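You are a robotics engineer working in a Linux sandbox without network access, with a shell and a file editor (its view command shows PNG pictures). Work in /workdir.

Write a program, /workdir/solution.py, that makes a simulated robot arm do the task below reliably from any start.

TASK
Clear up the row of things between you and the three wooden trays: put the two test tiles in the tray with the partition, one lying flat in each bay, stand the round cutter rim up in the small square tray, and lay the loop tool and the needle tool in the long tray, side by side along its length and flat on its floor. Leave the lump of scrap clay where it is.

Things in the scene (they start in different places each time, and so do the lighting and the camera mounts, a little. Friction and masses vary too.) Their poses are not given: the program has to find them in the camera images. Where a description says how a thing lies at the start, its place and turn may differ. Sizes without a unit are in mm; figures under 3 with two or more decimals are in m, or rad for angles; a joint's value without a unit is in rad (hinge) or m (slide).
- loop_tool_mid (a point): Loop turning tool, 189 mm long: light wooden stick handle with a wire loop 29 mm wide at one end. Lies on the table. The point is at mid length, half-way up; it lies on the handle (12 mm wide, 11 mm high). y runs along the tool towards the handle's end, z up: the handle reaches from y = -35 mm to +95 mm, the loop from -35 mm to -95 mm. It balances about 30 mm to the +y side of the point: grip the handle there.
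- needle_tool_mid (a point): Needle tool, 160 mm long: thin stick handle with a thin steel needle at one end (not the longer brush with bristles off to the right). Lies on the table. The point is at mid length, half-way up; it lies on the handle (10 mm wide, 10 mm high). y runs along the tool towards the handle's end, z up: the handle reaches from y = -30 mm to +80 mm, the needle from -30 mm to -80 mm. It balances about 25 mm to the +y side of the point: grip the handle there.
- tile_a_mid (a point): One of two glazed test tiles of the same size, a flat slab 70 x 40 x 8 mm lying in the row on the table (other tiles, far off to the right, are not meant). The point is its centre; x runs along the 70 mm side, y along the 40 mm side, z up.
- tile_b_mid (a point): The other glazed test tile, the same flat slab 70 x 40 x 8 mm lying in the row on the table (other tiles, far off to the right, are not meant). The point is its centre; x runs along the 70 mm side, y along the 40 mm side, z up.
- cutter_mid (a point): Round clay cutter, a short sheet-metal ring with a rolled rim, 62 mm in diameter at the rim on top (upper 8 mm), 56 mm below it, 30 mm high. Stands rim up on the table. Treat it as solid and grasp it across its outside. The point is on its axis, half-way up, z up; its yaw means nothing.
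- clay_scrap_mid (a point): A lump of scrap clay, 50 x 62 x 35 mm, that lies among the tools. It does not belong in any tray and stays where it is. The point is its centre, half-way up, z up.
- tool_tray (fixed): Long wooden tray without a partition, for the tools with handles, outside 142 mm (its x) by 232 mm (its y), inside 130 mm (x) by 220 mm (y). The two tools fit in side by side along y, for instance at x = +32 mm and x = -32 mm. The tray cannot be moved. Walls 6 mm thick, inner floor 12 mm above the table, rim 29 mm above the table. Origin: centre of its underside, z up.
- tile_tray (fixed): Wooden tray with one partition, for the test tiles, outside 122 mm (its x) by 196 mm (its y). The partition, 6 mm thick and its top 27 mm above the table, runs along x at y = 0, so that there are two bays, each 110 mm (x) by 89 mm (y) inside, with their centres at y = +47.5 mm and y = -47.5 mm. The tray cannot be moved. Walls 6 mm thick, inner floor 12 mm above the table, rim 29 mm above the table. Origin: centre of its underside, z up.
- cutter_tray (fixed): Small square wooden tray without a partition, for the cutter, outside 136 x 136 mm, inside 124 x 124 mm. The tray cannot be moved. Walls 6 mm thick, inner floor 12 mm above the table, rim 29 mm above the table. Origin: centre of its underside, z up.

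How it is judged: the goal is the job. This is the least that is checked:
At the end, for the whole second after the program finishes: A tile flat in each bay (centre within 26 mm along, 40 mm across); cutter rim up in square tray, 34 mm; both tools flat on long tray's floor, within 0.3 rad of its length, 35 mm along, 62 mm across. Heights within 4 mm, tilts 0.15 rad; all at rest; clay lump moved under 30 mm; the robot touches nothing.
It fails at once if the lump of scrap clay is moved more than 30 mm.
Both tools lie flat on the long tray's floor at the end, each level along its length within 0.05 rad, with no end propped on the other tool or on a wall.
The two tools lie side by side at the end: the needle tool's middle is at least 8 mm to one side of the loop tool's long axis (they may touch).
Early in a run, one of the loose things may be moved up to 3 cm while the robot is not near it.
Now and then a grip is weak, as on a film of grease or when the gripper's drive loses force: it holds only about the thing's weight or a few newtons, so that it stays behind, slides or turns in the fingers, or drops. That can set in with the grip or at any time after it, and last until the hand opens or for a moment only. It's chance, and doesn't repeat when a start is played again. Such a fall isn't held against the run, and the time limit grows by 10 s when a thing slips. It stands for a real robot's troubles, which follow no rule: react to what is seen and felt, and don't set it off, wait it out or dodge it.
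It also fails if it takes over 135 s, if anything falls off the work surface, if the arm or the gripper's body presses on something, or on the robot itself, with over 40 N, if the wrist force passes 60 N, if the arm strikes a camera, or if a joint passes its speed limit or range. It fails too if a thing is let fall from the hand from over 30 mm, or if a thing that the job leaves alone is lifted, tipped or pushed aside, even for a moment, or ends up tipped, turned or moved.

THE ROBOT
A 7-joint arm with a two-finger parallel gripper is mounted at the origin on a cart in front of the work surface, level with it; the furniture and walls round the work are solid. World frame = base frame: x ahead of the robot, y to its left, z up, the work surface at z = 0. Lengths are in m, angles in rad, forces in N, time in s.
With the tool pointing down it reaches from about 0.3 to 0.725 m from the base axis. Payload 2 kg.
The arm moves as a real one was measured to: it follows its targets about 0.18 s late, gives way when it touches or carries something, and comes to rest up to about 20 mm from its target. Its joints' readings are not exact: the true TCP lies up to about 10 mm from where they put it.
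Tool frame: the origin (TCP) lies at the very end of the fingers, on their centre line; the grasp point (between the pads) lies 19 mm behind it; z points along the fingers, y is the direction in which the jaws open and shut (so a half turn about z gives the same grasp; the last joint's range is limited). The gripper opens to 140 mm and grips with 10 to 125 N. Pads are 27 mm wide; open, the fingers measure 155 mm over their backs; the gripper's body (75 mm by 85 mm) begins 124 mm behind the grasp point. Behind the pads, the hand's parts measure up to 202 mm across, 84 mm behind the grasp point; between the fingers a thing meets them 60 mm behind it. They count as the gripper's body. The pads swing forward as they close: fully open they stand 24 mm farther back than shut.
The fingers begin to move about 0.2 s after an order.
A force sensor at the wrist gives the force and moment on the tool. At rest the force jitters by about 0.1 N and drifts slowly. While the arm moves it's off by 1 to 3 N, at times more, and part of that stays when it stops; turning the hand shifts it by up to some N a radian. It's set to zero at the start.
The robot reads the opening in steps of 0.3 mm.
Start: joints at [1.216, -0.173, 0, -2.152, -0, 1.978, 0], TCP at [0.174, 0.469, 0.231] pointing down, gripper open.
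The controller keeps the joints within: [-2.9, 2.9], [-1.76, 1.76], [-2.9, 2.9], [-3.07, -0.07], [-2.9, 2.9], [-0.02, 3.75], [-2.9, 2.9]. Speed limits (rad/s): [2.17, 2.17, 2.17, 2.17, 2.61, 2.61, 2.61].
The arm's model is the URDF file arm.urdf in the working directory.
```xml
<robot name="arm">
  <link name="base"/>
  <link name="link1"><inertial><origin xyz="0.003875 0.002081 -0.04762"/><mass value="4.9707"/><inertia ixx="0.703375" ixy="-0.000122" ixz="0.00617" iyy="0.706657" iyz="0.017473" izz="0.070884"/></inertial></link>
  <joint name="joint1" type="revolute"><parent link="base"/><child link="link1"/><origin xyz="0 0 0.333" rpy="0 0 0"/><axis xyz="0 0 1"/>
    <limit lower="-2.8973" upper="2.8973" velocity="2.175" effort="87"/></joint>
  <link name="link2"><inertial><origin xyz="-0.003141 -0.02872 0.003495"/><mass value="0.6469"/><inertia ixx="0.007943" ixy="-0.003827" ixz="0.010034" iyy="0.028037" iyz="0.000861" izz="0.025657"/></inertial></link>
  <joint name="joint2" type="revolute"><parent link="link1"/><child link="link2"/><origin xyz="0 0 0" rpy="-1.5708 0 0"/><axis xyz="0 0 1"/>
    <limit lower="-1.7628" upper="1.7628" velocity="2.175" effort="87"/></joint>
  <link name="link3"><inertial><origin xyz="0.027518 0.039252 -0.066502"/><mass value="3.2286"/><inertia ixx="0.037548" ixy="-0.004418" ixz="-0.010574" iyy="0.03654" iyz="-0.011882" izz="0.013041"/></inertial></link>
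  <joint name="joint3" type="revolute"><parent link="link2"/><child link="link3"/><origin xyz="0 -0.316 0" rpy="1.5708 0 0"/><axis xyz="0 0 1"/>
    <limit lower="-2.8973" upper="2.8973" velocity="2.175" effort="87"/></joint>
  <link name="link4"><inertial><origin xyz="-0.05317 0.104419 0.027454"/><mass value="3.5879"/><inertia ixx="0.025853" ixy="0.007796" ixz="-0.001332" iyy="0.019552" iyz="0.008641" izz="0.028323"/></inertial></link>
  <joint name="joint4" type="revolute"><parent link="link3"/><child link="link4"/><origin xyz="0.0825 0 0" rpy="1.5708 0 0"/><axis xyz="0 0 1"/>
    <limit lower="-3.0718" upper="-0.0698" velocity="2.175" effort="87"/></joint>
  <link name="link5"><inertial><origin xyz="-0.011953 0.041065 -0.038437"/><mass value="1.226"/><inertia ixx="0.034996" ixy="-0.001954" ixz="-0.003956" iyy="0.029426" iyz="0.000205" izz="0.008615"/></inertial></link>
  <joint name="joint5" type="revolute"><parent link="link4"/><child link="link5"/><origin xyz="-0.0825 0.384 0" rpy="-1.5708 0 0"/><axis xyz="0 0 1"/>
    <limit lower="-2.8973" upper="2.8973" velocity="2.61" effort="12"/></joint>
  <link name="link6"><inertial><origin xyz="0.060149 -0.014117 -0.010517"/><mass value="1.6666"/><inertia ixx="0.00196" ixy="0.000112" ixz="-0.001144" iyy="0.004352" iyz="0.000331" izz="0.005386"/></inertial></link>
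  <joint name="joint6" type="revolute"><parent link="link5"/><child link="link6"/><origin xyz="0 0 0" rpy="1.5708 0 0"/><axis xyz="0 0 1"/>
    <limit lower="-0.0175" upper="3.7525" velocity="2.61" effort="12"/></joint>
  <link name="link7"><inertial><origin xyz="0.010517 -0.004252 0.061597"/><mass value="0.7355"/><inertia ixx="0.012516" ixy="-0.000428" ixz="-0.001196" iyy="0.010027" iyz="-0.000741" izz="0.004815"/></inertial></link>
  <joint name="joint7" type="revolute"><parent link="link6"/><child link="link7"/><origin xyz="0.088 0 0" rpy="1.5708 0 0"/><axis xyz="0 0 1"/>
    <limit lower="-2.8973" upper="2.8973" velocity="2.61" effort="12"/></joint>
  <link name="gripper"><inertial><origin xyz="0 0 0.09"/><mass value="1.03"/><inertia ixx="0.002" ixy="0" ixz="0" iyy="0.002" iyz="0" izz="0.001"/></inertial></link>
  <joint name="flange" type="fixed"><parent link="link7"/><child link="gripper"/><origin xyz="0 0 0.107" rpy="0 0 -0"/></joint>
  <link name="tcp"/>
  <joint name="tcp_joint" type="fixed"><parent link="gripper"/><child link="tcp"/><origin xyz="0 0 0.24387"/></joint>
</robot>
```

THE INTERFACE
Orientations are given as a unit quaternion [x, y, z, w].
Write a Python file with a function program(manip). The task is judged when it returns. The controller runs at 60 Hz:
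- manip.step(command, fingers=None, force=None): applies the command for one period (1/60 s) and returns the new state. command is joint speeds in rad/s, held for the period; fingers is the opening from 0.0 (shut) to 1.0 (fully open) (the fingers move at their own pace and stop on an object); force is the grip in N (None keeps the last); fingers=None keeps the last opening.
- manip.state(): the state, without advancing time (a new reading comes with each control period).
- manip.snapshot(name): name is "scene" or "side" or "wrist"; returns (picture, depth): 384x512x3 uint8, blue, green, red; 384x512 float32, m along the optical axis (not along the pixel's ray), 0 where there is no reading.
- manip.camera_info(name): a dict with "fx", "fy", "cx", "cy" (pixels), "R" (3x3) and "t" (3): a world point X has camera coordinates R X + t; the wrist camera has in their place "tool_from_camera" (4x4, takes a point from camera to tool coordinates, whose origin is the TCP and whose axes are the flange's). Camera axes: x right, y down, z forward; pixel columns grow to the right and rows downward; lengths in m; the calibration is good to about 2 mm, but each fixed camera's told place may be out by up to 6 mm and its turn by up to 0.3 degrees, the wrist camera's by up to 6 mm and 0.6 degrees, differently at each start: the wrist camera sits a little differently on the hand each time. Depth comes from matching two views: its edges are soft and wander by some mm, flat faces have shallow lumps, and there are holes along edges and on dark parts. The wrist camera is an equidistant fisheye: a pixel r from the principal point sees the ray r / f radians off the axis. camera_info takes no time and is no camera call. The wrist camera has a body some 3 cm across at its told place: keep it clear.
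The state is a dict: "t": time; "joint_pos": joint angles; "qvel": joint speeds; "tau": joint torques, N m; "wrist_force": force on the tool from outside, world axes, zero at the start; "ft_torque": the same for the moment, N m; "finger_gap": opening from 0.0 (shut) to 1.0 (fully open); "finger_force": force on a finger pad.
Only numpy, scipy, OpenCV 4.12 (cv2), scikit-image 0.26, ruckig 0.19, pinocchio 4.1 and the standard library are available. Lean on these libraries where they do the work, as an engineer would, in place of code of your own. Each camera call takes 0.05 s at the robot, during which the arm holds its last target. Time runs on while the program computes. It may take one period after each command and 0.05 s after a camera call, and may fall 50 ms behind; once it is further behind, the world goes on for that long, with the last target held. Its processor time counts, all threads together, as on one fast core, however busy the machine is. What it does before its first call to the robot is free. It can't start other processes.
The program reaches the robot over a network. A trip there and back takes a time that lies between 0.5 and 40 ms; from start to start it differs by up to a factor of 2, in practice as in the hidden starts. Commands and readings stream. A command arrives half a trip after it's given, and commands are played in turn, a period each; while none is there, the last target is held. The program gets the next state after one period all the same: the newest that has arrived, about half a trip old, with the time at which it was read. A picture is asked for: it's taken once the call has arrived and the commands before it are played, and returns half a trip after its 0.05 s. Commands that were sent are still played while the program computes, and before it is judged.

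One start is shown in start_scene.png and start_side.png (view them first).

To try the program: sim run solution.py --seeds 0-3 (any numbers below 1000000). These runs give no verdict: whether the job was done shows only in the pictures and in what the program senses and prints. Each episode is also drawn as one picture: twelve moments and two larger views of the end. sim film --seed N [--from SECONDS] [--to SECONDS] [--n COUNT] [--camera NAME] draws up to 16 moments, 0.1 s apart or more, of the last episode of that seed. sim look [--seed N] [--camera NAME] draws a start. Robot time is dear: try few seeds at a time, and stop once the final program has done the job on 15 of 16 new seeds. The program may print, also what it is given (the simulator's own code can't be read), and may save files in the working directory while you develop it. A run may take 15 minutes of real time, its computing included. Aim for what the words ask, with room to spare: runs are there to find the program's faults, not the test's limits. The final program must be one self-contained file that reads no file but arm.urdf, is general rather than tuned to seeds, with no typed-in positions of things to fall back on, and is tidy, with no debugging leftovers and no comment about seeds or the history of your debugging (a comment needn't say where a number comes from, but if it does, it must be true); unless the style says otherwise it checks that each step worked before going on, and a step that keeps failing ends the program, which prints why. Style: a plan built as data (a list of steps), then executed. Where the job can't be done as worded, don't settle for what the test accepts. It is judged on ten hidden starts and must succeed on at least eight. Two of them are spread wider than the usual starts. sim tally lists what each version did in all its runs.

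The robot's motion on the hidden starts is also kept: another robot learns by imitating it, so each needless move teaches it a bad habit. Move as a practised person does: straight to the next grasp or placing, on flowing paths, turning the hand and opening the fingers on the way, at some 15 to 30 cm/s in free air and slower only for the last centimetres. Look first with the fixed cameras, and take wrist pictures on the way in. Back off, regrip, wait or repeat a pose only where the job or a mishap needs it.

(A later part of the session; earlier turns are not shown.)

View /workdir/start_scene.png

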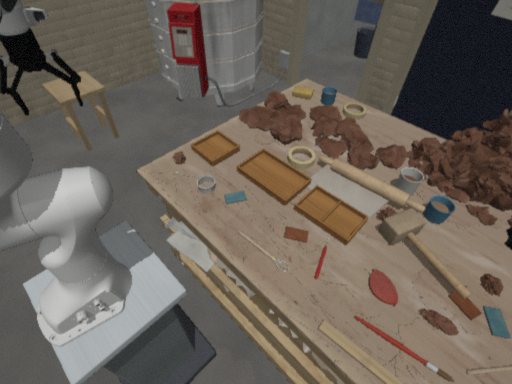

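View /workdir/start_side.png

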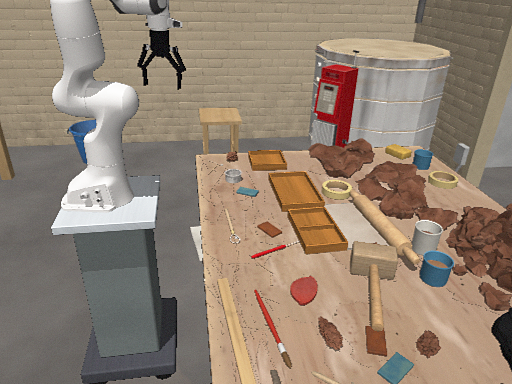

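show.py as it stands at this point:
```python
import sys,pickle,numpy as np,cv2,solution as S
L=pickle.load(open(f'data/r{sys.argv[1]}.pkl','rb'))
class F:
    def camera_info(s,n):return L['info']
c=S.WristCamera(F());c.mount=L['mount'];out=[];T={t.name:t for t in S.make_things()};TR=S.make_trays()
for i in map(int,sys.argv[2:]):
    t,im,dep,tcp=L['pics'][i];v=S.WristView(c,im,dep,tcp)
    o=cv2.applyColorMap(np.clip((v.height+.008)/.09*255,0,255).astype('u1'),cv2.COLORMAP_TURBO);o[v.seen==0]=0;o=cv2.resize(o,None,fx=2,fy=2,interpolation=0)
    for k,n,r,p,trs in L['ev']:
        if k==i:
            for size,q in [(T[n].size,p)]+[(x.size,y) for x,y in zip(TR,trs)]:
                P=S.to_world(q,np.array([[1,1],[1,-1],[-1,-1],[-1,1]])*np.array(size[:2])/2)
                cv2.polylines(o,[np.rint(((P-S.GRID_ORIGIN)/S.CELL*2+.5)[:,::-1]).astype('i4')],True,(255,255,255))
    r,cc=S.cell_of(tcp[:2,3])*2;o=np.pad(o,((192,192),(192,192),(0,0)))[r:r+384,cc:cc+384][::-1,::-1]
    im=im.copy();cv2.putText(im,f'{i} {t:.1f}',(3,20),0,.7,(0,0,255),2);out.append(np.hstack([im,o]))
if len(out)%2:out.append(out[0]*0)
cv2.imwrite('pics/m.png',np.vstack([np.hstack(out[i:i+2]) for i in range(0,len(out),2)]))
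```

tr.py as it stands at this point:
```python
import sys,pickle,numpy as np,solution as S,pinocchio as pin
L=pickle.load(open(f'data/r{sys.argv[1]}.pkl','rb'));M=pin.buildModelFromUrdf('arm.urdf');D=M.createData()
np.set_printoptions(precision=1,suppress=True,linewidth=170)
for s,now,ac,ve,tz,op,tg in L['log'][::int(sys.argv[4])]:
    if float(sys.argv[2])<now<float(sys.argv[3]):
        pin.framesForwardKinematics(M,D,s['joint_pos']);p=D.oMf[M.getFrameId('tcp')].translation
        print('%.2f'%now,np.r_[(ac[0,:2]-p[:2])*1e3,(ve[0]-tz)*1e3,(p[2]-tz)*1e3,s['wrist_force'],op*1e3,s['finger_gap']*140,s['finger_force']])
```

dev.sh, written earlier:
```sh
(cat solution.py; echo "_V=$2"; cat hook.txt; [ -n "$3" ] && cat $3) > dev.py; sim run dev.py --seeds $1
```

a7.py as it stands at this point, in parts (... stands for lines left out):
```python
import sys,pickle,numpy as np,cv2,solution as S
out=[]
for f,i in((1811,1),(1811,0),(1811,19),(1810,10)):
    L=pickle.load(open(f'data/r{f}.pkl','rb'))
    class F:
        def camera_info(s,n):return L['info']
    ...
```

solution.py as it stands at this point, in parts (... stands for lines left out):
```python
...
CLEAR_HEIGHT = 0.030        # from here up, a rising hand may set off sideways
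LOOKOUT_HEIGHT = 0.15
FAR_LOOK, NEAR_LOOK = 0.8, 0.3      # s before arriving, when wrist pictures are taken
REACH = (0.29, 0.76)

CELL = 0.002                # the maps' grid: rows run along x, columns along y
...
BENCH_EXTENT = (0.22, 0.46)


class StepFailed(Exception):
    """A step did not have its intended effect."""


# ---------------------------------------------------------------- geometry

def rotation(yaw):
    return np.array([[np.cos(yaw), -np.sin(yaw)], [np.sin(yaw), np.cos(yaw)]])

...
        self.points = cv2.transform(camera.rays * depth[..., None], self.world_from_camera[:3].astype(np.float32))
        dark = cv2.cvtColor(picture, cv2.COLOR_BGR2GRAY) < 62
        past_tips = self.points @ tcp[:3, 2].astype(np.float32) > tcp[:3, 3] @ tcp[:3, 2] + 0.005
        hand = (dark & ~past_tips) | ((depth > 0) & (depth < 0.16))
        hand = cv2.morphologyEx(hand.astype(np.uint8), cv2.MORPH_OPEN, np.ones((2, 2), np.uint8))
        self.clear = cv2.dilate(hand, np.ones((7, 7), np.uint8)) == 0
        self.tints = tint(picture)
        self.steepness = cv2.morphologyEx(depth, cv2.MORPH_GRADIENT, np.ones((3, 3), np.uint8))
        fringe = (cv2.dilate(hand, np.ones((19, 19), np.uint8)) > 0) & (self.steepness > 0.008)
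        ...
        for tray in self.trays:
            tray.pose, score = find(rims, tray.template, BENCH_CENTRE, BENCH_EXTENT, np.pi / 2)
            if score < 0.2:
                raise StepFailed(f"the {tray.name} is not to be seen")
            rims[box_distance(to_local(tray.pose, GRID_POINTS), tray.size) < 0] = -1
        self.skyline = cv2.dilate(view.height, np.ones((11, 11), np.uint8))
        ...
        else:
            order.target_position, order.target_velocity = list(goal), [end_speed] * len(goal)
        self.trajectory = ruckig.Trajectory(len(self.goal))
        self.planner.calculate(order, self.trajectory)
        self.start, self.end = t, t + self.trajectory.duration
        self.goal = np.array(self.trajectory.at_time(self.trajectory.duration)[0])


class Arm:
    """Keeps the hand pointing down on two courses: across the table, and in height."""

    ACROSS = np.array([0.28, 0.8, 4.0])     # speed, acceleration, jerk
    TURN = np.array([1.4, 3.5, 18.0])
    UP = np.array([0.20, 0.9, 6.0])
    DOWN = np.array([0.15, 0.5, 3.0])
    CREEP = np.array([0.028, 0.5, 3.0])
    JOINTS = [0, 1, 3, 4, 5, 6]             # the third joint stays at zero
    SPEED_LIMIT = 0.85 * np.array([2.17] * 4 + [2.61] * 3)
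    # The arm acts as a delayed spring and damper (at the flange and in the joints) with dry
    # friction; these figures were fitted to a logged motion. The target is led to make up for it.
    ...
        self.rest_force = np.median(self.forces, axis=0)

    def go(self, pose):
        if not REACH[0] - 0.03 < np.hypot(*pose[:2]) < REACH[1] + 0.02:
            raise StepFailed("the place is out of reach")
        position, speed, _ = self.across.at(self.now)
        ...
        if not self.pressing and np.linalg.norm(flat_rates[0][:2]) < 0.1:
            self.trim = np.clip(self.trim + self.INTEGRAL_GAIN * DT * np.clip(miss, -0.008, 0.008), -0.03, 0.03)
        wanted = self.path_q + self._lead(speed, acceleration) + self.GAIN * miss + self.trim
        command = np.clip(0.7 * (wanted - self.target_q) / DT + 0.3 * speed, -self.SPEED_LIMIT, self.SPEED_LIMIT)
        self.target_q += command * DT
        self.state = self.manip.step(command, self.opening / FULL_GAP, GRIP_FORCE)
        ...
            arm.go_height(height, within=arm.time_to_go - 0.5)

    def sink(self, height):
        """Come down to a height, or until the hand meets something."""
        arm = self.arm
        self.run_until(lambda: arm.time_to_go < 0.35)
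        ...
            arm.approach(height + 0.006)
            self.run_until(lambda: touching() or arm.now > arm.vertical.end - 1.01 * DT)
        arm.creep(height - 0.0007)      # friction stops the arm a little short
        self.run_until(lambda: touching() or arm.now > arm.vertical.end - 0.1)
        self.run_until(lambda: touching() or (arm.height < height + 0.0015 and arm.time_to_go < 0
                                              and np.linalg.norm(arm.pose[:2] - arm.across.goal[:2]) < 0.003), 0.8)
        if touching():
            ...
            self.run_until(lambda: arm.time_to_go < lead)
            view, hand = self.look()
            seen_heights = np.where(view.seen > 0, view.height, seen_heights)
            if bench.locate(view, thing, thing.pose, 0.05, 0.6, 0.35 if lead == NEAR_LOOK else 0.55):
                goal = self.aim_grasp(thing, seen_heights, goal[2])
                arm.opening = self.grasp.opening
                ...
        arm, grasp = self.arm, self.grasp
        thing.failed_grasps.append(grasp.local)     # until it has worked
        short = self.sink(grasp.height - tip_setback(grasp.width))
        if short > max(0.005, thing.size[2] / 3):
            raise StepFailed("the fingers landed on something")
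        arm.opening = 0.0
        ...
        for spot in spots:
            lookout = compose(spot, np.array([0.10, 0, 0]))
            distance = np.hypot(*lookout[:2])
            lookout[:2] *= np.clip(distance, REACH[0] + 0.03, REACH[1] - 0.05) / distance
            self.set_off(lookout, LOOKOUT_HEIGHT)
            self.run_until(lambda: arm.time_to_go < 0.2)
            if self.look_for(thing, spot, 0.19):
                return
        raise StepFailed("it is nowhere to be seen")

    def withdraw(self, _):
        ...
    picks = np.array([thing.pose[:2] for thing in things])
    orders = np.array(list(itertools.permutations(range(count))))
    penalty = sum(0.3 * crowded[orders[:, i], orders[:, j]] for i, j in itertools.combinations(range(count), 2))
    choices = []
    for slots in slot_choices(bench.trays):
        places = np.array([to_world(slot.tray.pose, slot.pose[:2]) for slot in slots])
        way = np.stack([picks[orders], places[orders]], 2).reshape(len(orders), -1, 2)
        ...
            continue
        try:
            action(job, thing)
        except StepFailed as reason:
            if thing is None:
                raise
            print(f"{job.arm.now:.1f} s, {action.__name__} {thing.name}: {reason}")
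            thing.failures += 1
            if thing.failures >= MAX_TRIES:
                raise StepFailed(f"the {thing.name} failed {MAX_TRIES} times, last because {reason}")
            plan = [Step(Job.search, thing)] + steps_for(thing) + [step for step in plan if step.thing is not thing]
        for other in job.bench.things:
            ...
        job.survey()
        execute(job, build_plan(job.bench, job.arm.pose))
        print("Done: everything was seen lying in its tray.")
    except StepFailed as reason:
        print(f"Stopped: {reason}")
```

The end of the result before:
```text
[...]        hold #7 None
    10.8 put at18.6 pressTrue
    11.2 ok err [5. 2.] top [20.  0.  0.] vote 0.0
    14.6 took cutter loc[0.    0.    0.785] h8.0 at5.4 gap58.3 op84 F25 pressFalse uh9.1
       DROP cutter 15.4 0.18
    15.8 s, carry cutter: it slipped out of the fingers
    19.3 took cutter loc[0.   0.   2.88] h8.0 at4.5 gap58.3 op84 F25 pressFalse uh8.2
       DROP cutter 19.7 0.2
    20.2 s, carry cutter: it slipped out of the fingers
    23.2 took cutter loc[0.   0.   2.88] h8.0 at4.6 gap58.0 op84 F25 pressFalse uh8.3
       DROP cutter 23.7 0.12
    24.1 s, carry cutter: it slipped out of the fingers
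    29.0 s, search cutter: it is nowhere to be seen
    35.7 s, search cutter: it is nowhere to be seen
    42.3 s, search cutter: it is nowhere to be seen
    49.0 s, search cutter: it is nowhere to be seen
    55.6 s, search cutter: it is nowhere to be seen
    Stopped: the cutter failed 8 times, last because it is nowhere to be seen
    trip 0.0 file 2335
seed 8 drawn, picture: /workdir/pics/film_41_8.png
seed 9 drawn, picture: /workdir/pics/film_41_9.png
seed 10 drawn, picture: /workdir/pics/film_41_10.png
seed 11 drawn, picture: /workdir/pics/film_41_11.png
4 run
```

```bash
cd /workdir; python show.py 2335 18 19 20 21 22 23 ; cp pics/m.png pics/w.png;  python show.py 2329 0 1 2 3 11 12 17 18 19 20; python tr.py 2329 1.4 3.7 8
```

View /workdir/pics/w.png

View /workdir/pics/m.png

```text
1.43 [ 13.1  -9.5 126.7 133.2  -0.7   0.3  -0.6  32.   32.1   0. ]
1.61 [ 15.7  -9.2 103.1 109.8  -0.4  -1.5   0.6  32.   32.1   0. ]
1.74 [ 16.8 -10.7  87.7  95.4  -0.8  -1.2  -0.7  32.   32.1   0. ]
1.88 [12.1 -7.5 73.7 79.3  0.5 -1.3  0.2 32.  32.1  0. ]
2.03 [-0.6  1.7 66.5 63.4  1.9 -0.8 -1.4 32.  32.1  0. ]
2.20 [-1.3 -1.9 65.9 62.5  1.2 -0.4 -0.1 32.  32.1  0. ]
2.33 [-2.2 -4.2 63.6 62.8  0.   0.   0.2 32.  32.1  0. ]
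2.47 [ 0.6 -1.7 53.8 58.1 -0.4 -0.2  0.8 32.  32.1  0. ]
2.60 [ 1.6  1.1 39.1 47.2 -0.4 -0.4  0.  32.  32.1  0. ]
2.73 [ 1.   0.9 26.5 33.1  0.1  0.2  0.1 32.  32.1  0. ]
2.87 [ 0.4  0.6 20.5 22.  -0.  -0.1 -0.1 32.  32.1  0. ]
3.00 [ 1.1  0.9 16.8 16.3 -0.2 -0.5 -0.5 32.  32.1  0. ]
3.13 [ 1.   0.9 13.4 13.6 -0.2 -0.4 -0.2 32.  32.1  0. ]
3.27 [ 0.2  0.5 12.9 13.  -0.1 -0.1 -0.   0.  32.1  0. ]
3.40 [ 0.2  0.5 12.9 13.1 -0.3 -0.5 -0.2  0.  22.2  0. ]
3.53 [ 0.2  0.5 12.9 13.1 -0.2 -0.4 -0.2  0.   0.   0. ]
3.67 [ 0.2  0.5 12.9 13.1 -0.4 -0.3 -0.2 16.   0.   0. ]
```

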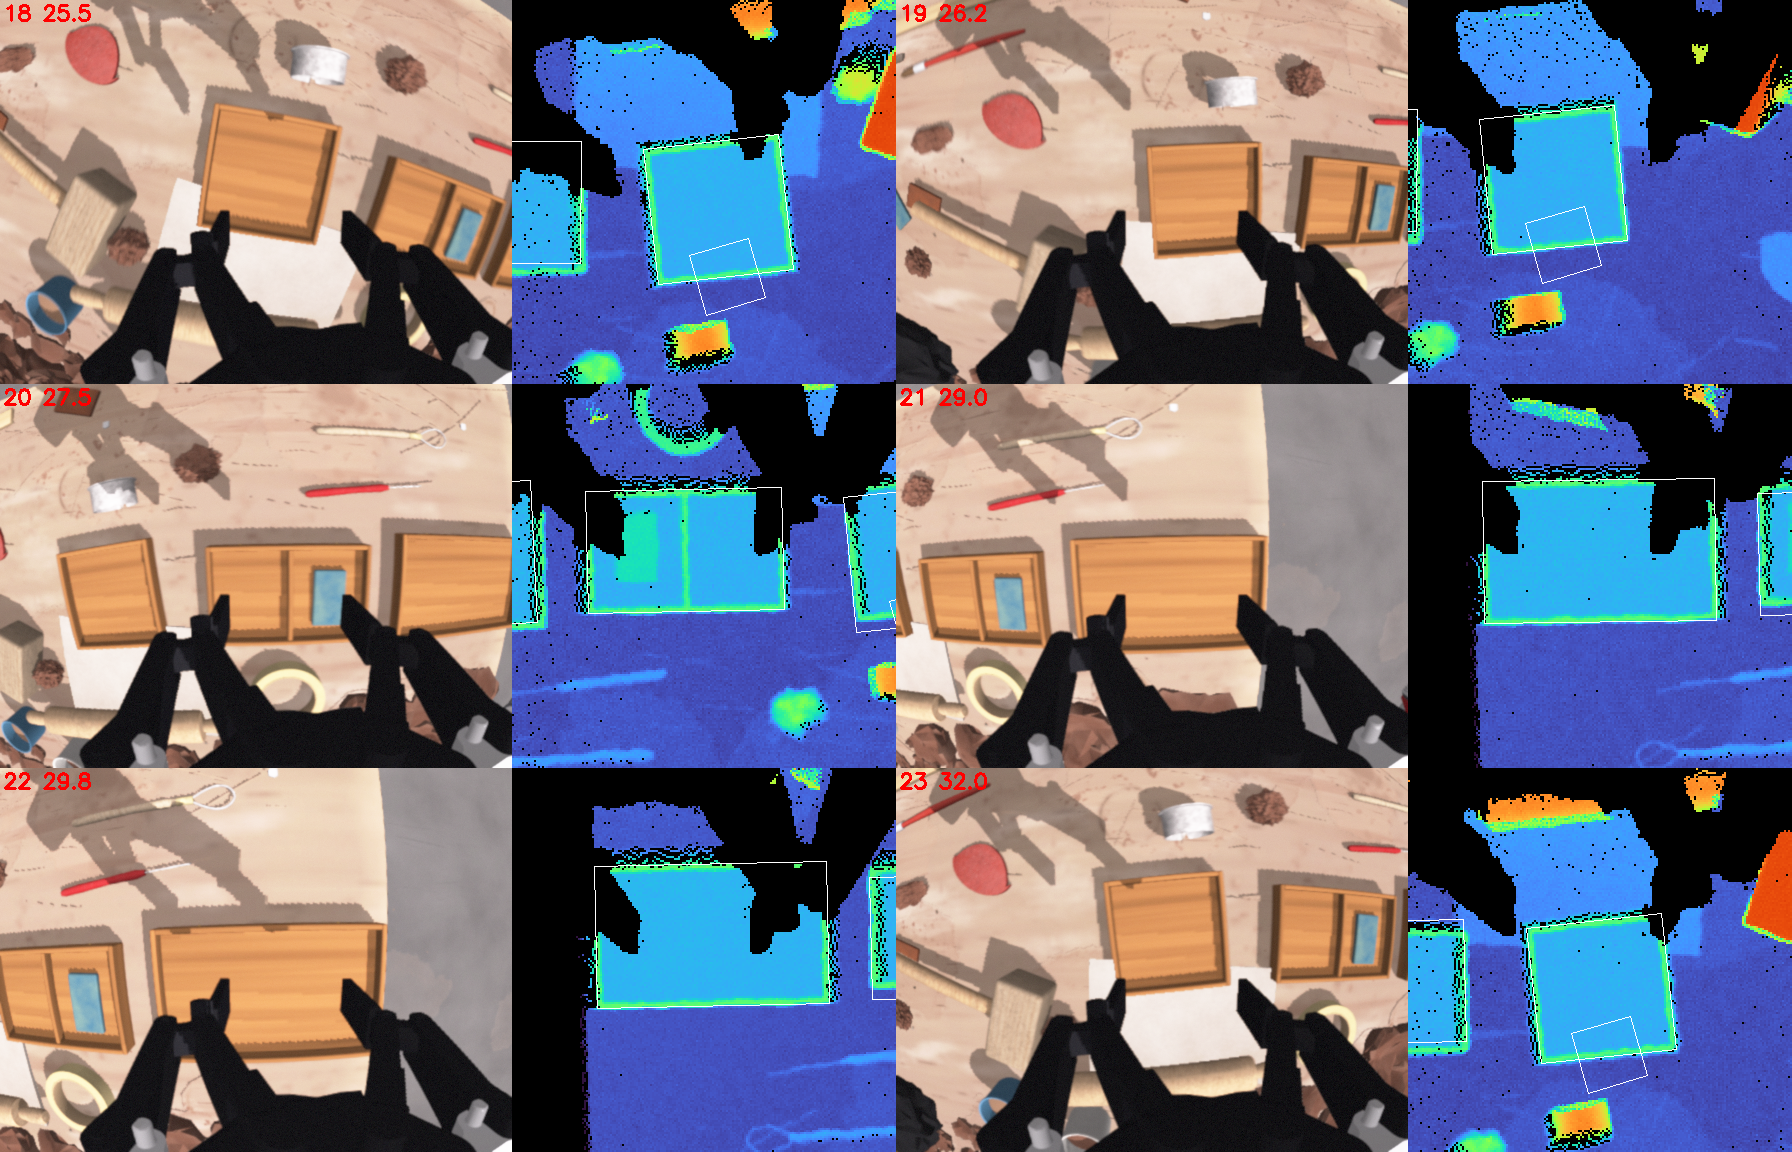

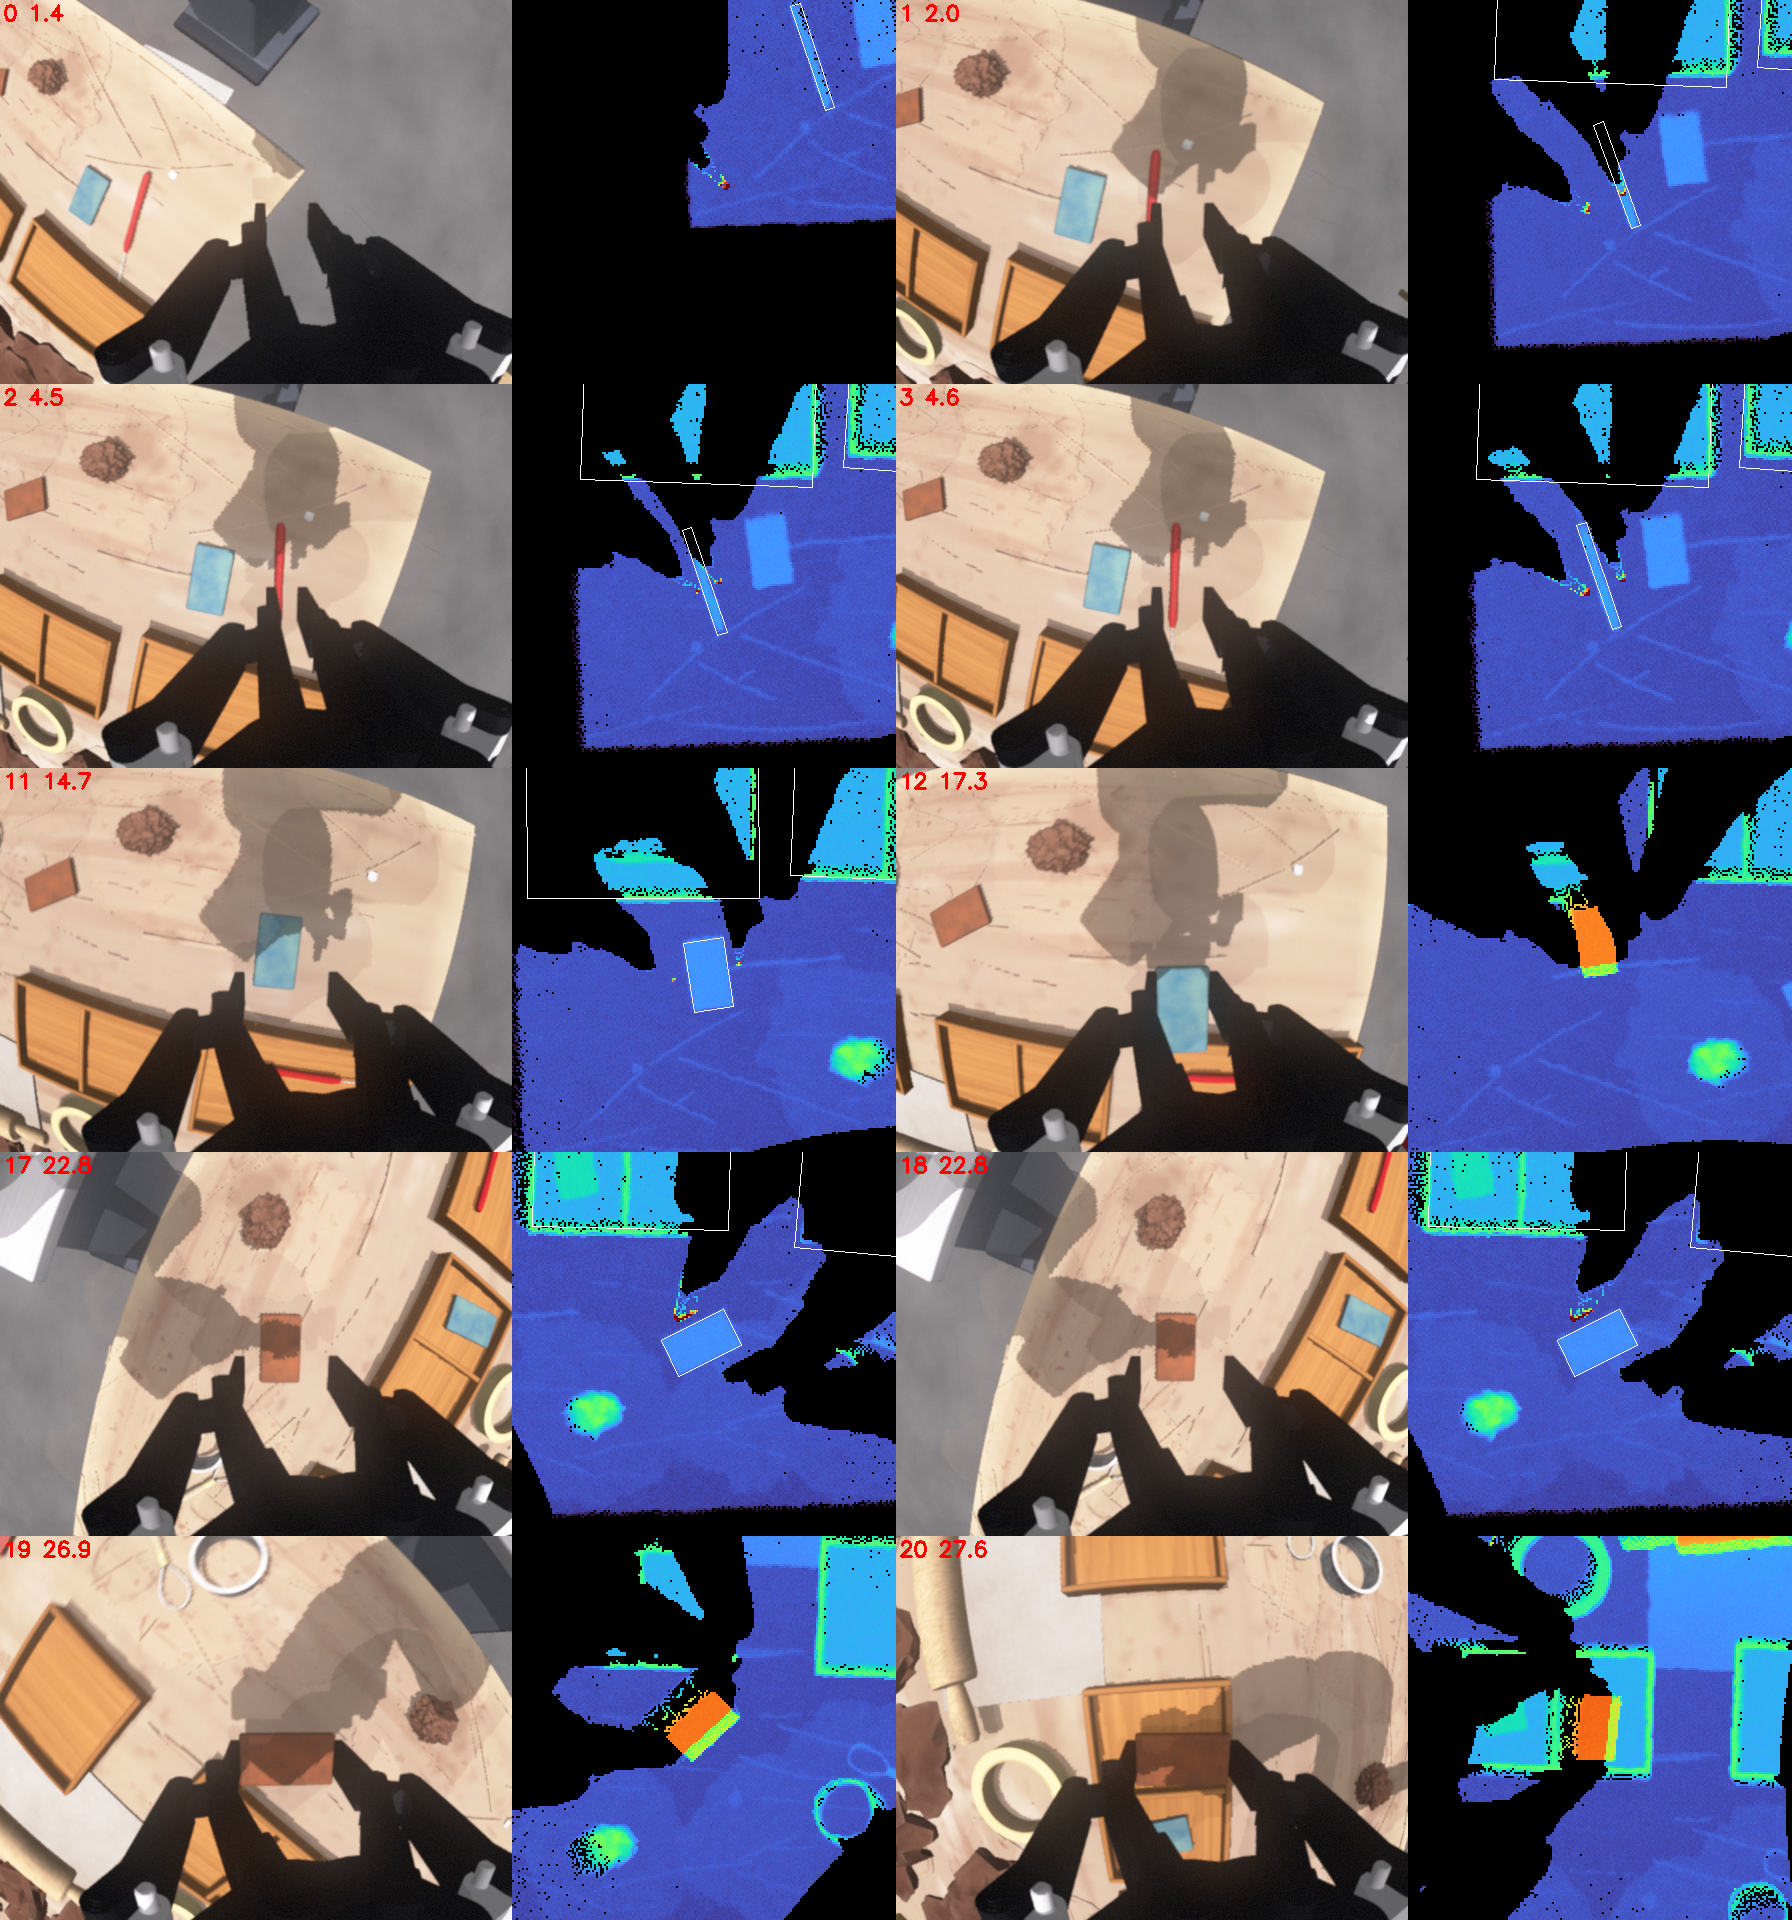

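```bash
cd /workdir; python - <<'E'
exec(open('ed.py').read())
between("        hand = (dark & ~past_tips)","        self.tints = tint","""        core = cv2.erode((dark & ~past_tips).astype(np.uint8), square(3))
        hand = (dark & (cv2.dilate(core, square(31)) > 0)) | ((depth > 0) & (depth < 0.16))
        hand = cv2.morphologyEx(hand.astype(np.uint8), cv2.MORPH_OPEN, square(2))
        self.clear = cv2.dilate(hand, square(7)) == 0
""")
import re
s=re.sub(r"np\.ones\(\((\d+), \1\), np\.uint8\)",r"square(\1)",s)
rep("def soft(","def square(cells):\n    return np.ones((cells, cells), np.uint8)\n\n\ndef soft(")
rep("np.array([1.4, 3.5, 18.0])","np.array([1.25, 3.5, 18.0])");rep("0.85 * np.array([2.17]","0.8 * np.array([2.17]")
rep("REACH = (0.29, 0.76)","REACH = (0.295, 0.78)         # of the downward hand, within the joints' ranges")
rep("REACH[0] - 0.03 < np.hypot(*pose[:2]) < REACH[1] + 0.02","REACH[0] < np.hypot(*pose[:2]) < REACH[1]");rep("REACH[1] - 0.05","REACH[1] - 0.07")
rep("        command = np.clip(0.7","        wanted = np.clip(wanted, self.model.lowerPositionLimit + 0.02, self.model.upperPositionLimit - 0.02)\n        command = np.clip(0.7")
rep("        self.planner.calculate(order, self.trajectory)\n","""        try:
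            self.planner.calculate(order, self.trajectory)
        except ruckig.RuckigError:
            order.synchronization = ruckig.Synchronization.No
            self.planner.calculate(order, self.trajectory)
""")
rep("thing.pose, 0.05, 0.6, 0.35","thing.pose, 0.06, 0.6, 0.35")
rep("arm.now > arm.vertical.end - 0.1)\n        self.run_until(lambda: touching() or (arm.height < height + 0.0015","arm.now > arm.vertical.end - 0.15)\n        self.run_until(lambda: touching() or (arm.height < height + 0.0028")
rep('''"""Come down to a height, or until the hand meets something."""''','''"""Come down to a height, or until the hand meets something; returns how far it is above it.

        It returns for the last millimetres, which the arm covers before the fingers react to an order.
        """''')
rep("if short > max(0.005, thing.size[2] / 3):","if short > max(0.006, thing.size[2] / 3):")
rep('''class StepFailed(Exception):
    """A step did not have its intended effect."""
''','''class StepFailed(Exception):
    """A step did not have its intended effect."""


class GiveUp(Exception):
    """The job cannot be finished."""
''')
rep('raise StepFailed("it is nowhere to be seen")','raise GiveUp(f"the {thing.name} is nowhere to be seen, or has tipped onto its side")')
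rep('raise StepFailed(f"the {tray.name} is not','raise GiveUp(f"the {tray.name} is not');rep('raise StepFailed(f"the {thing.name} failed','raise GiveUp(f"the {thing.name} failed')
rep("    except StepFailed as reason:\n        print(f\"Stopped","    except (StepFailed, GiveUp) as reason:\n        print(f\"Stopped")
rep("    choices = []\n","""    first_way = np.linspace(start[:2], picks, 20)
    penalty += 5.0 * (np.linalg.norm(first_way, axis=2).min(0) < REACH[0])[orders[:, 0]]     # too near the base
    choices = []
""")
save()
E
python -c "import ruckig;print(ruckig.RuckigError)"
cat > a9.py <<'E'
import pickle,numpy as np,solution as S,glob,time
worst=[]
for f in (2327,2329,2332,2335,2148,2151,2152,2153):
    L=pickle.load(open(f'data/r{f}.pkl','rb'))
    class F:
        def camera_info(s,n):return L['info']
    c=S.WristCamera(F());c.mount=L['mount'];R=[]
    for i,n,r,p,trs in L['ev']:
        t,im,dep,tcp=L['pics'][i];v=S.WristView(c,im,dep,tcp)
        if n=='cutter':continue
        R.append(int(((v.height>.047)&(np.linalg.norm(S.GRID_POINTS-tcp[:2,3],axis=-1)<.06)).sum()))
    print(f,R)
E
python a9.py; bash dev.sh 12-19 0 | grep -v "^seed .* drawn"
```

```text
2327 [0, 0, 0, 0, 0, 0, 0, 0, 0, 0, 0, 0, 0, 0, 0, 0, 0, 0, 0, 0, 0, 0, 0, 0, 0]
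2329 [13, 14, 9, 17, 0, 3, 2, 0, 0, 4, 0, 0, 0, 11, 25, 22, 0, 0, 0, 11, 33, 33, 33]
2332 [0, 0, 0, 0, 0, 0, 0, 0, 0, 0, 0, 0, 0, 0]
2335 [0, 0, 0, 0, 0, 0]
2148 [0, 0, 0, 0, 0, 0, 0, 0, 0, 0, 0, 0, 0, 0, 0, 0, 0, 0, 0, 0, 0, 0, 0, 0, 0, 0, 0, 0, 0, 0, 0, 0]
2151 [0, 0, 0, 0, 0, 0, 0, 0, 0, 0, 0, 0, 0, 0, 0, 0, 0, 0, 0, 0, 0, 0, 0, 0, 0, 0, 0, 0, 0, 0]
2152 [0, 0, 0, 0, 0, 0, 0, 0, 0, 0, 0, 0, 0, 0, 0, 0, 0, 0, 0, 0, 0, 0, 0, 0, 0, 0, 0, 0, 0, 0, 0]
2153 [0, 0, 0, 0, 0, 0, 0, 0, 0, 32, 0, 0, 0, 0, 0, 0, 0, 0, 0, 0, 0, 0, 0, 0, 0, 0, 0]
seed 12: ran (35.23 s, 0.36 s of it while the program computed)
  peaks (forces smoothed over 0.04 s; joint_speed as a share of its limit): {'wrist_N': 5.5, 'joint_speed': 0.72}
  printed:
    [0.61, 0.63, 0.5, 0.89, 0.86, 0.45, 0.85, 0.45]
    3.4 took loop tool loc[0.008 0.    0.   ] h1.0 at1.8 gap9.2 op33 F26 pressFalse uh1.9
    8.5 ok err [ 1. -1.] top [23.  0.  0.] vote -3.3
    11.4 took needle tool loc[0. 0. 0.] h1.0 at1.2 gap8.5 op32 F27 pressFalse uh1.3
    14.7 ok err [-0.  5.] top [22.  0.  0.] vote -1.2
    17.8 took blue tile loc[0. 0. 0.] h1.0 at0.9 gap38.2 op62 F25 pressFalse uh2.2
    20.9 ok err [-0. -0.] top [20.  0.  0.] vote 0.0
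    23.9 took cutter loc[0.    0.    2.618] h8.0 at5.2 gap57.3 op84 F25 pressFalse uh8.9
    27.2 ok err [ 1. -1.] top [42.  0.  0.] vote 0.0
    29.7 took brown tile loc[0. 0. 0.] h1.0 at0.2 gap38.5 op62 F25 pressFalse uh1.6
    33.2 ok err [-3.  2.] top [20.  0.  0.] vote 0.0
    Done: everything was seen lying in its tray.
    trip 0.0 file 2499
seed 13: ran (33.84 s, 0.36 s of it while the program computed)
  peaks (forces smoothed over 0.04 s; joint_speed as a share of its limit): {'wrist_N': 6.08, 'joint_speed': 0.56}
  printed:
    [0.68, 0.49, 0.57, 0.85, 0.87, 0.73, 0.81, 0.73]
    3.3 took needle tool loc[0. 0. 0.] h1.0 at1.9 gap8.5 op32 F26 pressFalse uh1.9
    6.2 ok err [ 2. -1.] top [22.  0.  0.] vote 1.7
    8.6 took blue tile loc[0. 0. 0.] h1.0 at0.0 gap38.5 op62 F25 pressFalse uh1.3
    12.8 ok err [5. 2.] top [20.  0.  0.] vote 0.0
    15.6 took cutter loc[0. 0. 0.] h8.0 at5.4 gap57.6 op84 F25 pressFalse uh9.1
    19.6 ok err [-1.  1.] top [42.  0.  0.] vote 0.0
    22.1 took brown tile loc[0. 0. 0.] h1.0 at0.1 gap38.5 op62 F25 pressFalse uh1.5
    25.6 ok err [1. 2.] top [20.  0.  0.] vote 0.0
    28.1 took loop tool loc[0.008 0.    0.   ] h1.0 at1.1 gap9.2 op33 F26 pressFalse uh1.1
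    31.9 ok err [0. 0.] top [23.  0.  0.] vote -3.1
    Done: everything was seen lying in its tray.
    trip 0.0 file 2500
seed 14: ran (41.76 s, 0.36 s of it while the program computed)
  peaks (forces smoothed over 0.04 s; joint_speed as a share of its limit): {'wrist_N': 6.57, 'joint_speed': 0.79}
  printed:
    [0.58, 0.48, 0.64, 0.89, 0.86, 0.73, 0.77, 0.37]
    3.3 took cutter loc[0.    0.    1.047] h8.0 at5.3 gap58.7 op84 F25 pressFalse uh9.0
    8.0 ok err [2. 0.] top [42.  0.  0.] vote 0.0
    11.5 took brown tile loc[0. 0. 0.] h1.0 at1.2 gap38.5 op62 F25 pressFalse uh2.6
    14.7 put at18.5 pressTrue
    15.1 ok err [-0. -0.] top [20.  0.  0.] vote 0.0
    18.0 took blue tile loc[0. 0. 0.] h1.0 at0.1 gap38.5 op62 F26 pressFalse uh1.5
    21.4 ok err [-2.  1.] top [20.  0.  0.] vote 0.0
    24.6 s, take needle tool: the fingers closed to 0 mm
    27.5 took needle tool loc[0.042 0.    0.   ] h1.0 at2.5 gap8.5 op32 F26 pressFalse uh2.6
    31.4 ok err [ 1. -1.] top [22.  0.  0.] vote 2.5
    33.8 s, take loop tool: the fingers closed to 0 mm
    36.6 took loop tool loc[-0.026  0.     0.   ] h1.0 at2.3 gap9.2 op23 F26 pressFalse uh2.3
    39.7 ok err [1. 5.] top [23.  0.  0.] vote 1.2
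    Done: everything was seen lying in its tray.
    trip 0.002 file 2502
seed 15: ran (33.97 s, 0.3 s of it while the program computed)
  peaks (forces smoothed over 0.04 s; joint_speed as a share of its limit): {'wrist_N': 5.82, 'joint_speed': 0.57}
  printed:
    [0.55, 0.6, 0.61, 0.89, 0.9, 0.73, 0.8, 0.48]
    3.7 took cutter loc[0.    0.    0.524] h8.0 at5.1 gap57.6 op84 F25 pressFalse uh8.8
    7.3 ok err [ 2. -2.] top [42.  0.  0.] vote 0.0
    9.7 took blue tile loc[0. 0. 0.] h1.0 at-0.4 gap38.5 op62 F25 pressFalse uh1.0
    12.6 ok err [4. 1.] top [20.  0.  0.] vote 0.0
    14.9 took loop tool loc[0.008 0.    0.   ] h1.1 at1.1 gap9.2 op33 F26 pressFalse uh1.2
    18.9 ok err [ 1. -2.] top [23.  0.  0.] vote -3.8
       vote #16 -0.30 (had 0.02)
    21.7 took needle tool loc[0. 0. 0.] h1.0 at1.0 gap8.5 op32 F26 pressFalse uh1.0
    24.4 ok err [ 0. -3.] top [22.  0.  0.] vote -1.1
    27.5 took brown tile loc[0. 0. 0.] h1.0 at0.3 gap38.2 op62 F25 pressFalse uh1.6
    32.0 ok err [-1.  2.] top [20.  0.  0.] vote 0.0
    Done: everything was seen lying in its tray.
    trip 0.0 file 2501
seed 16: ran (34.58 s, 0.31 s of it while the program computed)
  peaks (forces smoothed over 0.04 s; joint_speed as a share of its limit): {'wrist_N': 9.8, 'joint_speed': 0.68}
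  printed:
    [0.64, 0.57, 0.41, 0.87, 0.85, 0.73, 0.88, 0.45]
    3.6 took brown tile loc[0. 0. 0.] h1.0 at1.5 gap38.5 op62 F25 pressFalse uh2.9
    7.7 ok err [3. 1.] top [20.  0.  0.] vote 0.0
    10.9 took loop tool loc[0.008 0.    0.   ] h1.2 at1.8 gap9.2 op33 F26 pressFalse uh1.9
    14.0 ok err [0. 5.] top [23.  0.  0.] vote -2.2
    16.5 took blue tile loc[0. 0. 0.] h1.0 at1.0 gap38.5 op62 F25 pressFalse uh2.4
    20.1 ok err [0. 1.] top [20.  0.  0.] vote 0.0
    22.6 took needle tool loc[0. 0. 0.] h1.0 at1.7 gap8.5 op32 F27 pressFalse uh1.8
    26.5 ok err [ 1. -1.] top [22.  0.  0.] vote -3.4
    29.3 took cutter loc[0.    0.    1.309] h8.0 at5.5 gap58.3 op84 F25 pressFalse uh9.1
    32.5 ok err [-4. -1.] top [42.  0.  0.] vote 0.0
    Done: everything was seen lying in its tray.
    trip 0.0 file 2533
seed 17: ran (35.85 s, 0.29 s of it while the program computed)
  peaks (forces smoothed over 0.04 s; joint_speed as a share of its limit): {'wrist_N': 9.78, 'joint_speed': 0.68}
  printed:
    [0.58, 0.6, 0.53, 0.83, 0.89, 0.76, 0.76, 0.74]
    3.4 took blue tile loc[0. 0. 0.] h1.0 at1.6 gap38.5 op62 F26 pressFalse uh3.0
    7.1 ok err [0. 0.] top [20.  0.  0.] vote 0.0
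    9.6 took needle tool loc[0. 0. 0.] h1.0 at1.3 gap8.9 op32 F27 pressFalse uh1.3
    14.1 ok err [5. 2.] top [22.  0.  0.] vote 1.3
    16.7 took brown tile loc[0. 0. 0.] h1.0 at0.3 gap38.5 op62 F25 pressFalse uh1.7
    20.6 ok err [-2.  0.] top [20.  0.  0.] vote 0.0
    23.1 took loop tool loc[-0.008  0.     0.   ] h1.0 at1.2 gap9.2 op33 F26 pressFalse uh1.2
    26.2 ok err [ 0. -1.] top [23.  0.  0.] vote 2.6
    29.4 took cutter loc[0.    0.    0.262] h8.0 at4.2 gap58.7 op84 F25 pressFalse uh7.9
    33.7 ok err [2. 2.] top [42.  0.  0.] vote 0.0
    Done: everything was seen lying in its tray.
    trip 0.0 file 2541
seed 18: ran (33.17 s, 0.21 s of it while the program computed)
  peaks (forces smoothed over 0.04 s; joint_speed as a share of its limit): {'wrist_N': 5.96, 'joint_speed': 0.58}
  printed:
    [0.57, 0.46, 0.67, 0.87, 0.87, 0.75, 0.79, 0.55]
    3.4 took blue tile loc[0. 0. 0.] h1.0 at1.9 gap38.5 op62 F25 pressFalse uh3.2
    7.1 ok err [2. 1.] top [20.  0.  0.] vote 0.0
    10.1 took brown tile loc[0. 0. 0.] h1.0 at0.8 gap38.5 op62 F25 pressFalse uh2.1
    13.3 ok err [1. 1.] top [20.  0.  0.] vote 0.0
    15.8 took cutter loc[0. 0. 0.] h8.0 at4.4 gap58.7 op84 F25 pressFalse uh8.1
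    19.1 ok err [ 1. -2.] top [42.  0.  0.] vote 0.0
    21.7 took loop tool loc[-0.008  0.     0.   ] h1.0 at1.8 gap9.2 op33 F27 pressFalse uh1.9
    25.8 ok err [0. 0.] top [23.  0.  0.] vote 2.5
    28.2 took needle tool loc[0. 0. 0.] h1.0 at1.9 gap8.9 op32 F26 pressFalse uh2.0
    31.3 ok err [-0.  1.] top [22.  0.  0.] vote 2.8
    Done: everything was seen lying in its tray.
    trip 0.001 file 2549
seed 19: ran (41.66 s, 0.27 s of it while the program computed)
  peaks (forces smoothed over 0.04 s; joint_speed as a share of its limit): {'wrist_N': 5.98, 'joint_speed': 0.61}
  printed:
    [0.6, 0.46, 0.66, 0.86, 0.87, 0.73, 0.73, 0.42]
    3.9 took needle tool loc[0. 0. 0.] h1.0 at1.9 gap8.5 op32 F26 pressFalse uh1.9
    7.4 ok err [ 0. -3.] top [22.  0.  0.] vote 1.2
    11.7 took cutter loc[0.    0.    0.785] h5.3 at2.8 gap58.7 op84 F25 pressFalse uh5.0
    12.2 s, carry cutter: it slipped out of the fingers
    15.7 took cutter loc[0.    0.    2.356] h2.1 at0.4 gap58.7 op84 F25 pressFalse uh8.0
    19.7 ok err [-0.  3.] top [42.  0.  0.] vote 0.0
    23.0 took brown tile loc[0. 0. 0.] h1.0 at0.9 gap38.2 op62 F25 pressFalse uh2.2
    26.7 ok err [0. 1.] top [20.  0.  0.] vote 0.0
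    29.0 took blue tile loc[0. 0. 0.] h1.1 at-0.1 gap38.5 op62 F25 pressFalse uh1.2
    31.9 ok err [4. 0.] top [20.  0.  0.] vote 0.0
    35.1 took loop tool loc[-0.008  0.     0.   ] h1.0 at2.0 gap9.2 op33 F26 pressFalse uh2.1
    39.7 ok err [ 0. -2.] top [23.  0.  0.] vote 1.4
    Done: everything was seen lying in its tray.
    trip 0.0 file 2559
8 run
Traceback (most recent call last):
  File "<string>", line 1, in <module>
    import ruckig;print(ruckig.RuckigError)
    ^^^^^^^^^^^^^
ImportError: libstdc++.so.6: cannot open shared object file: No such file or directory
```

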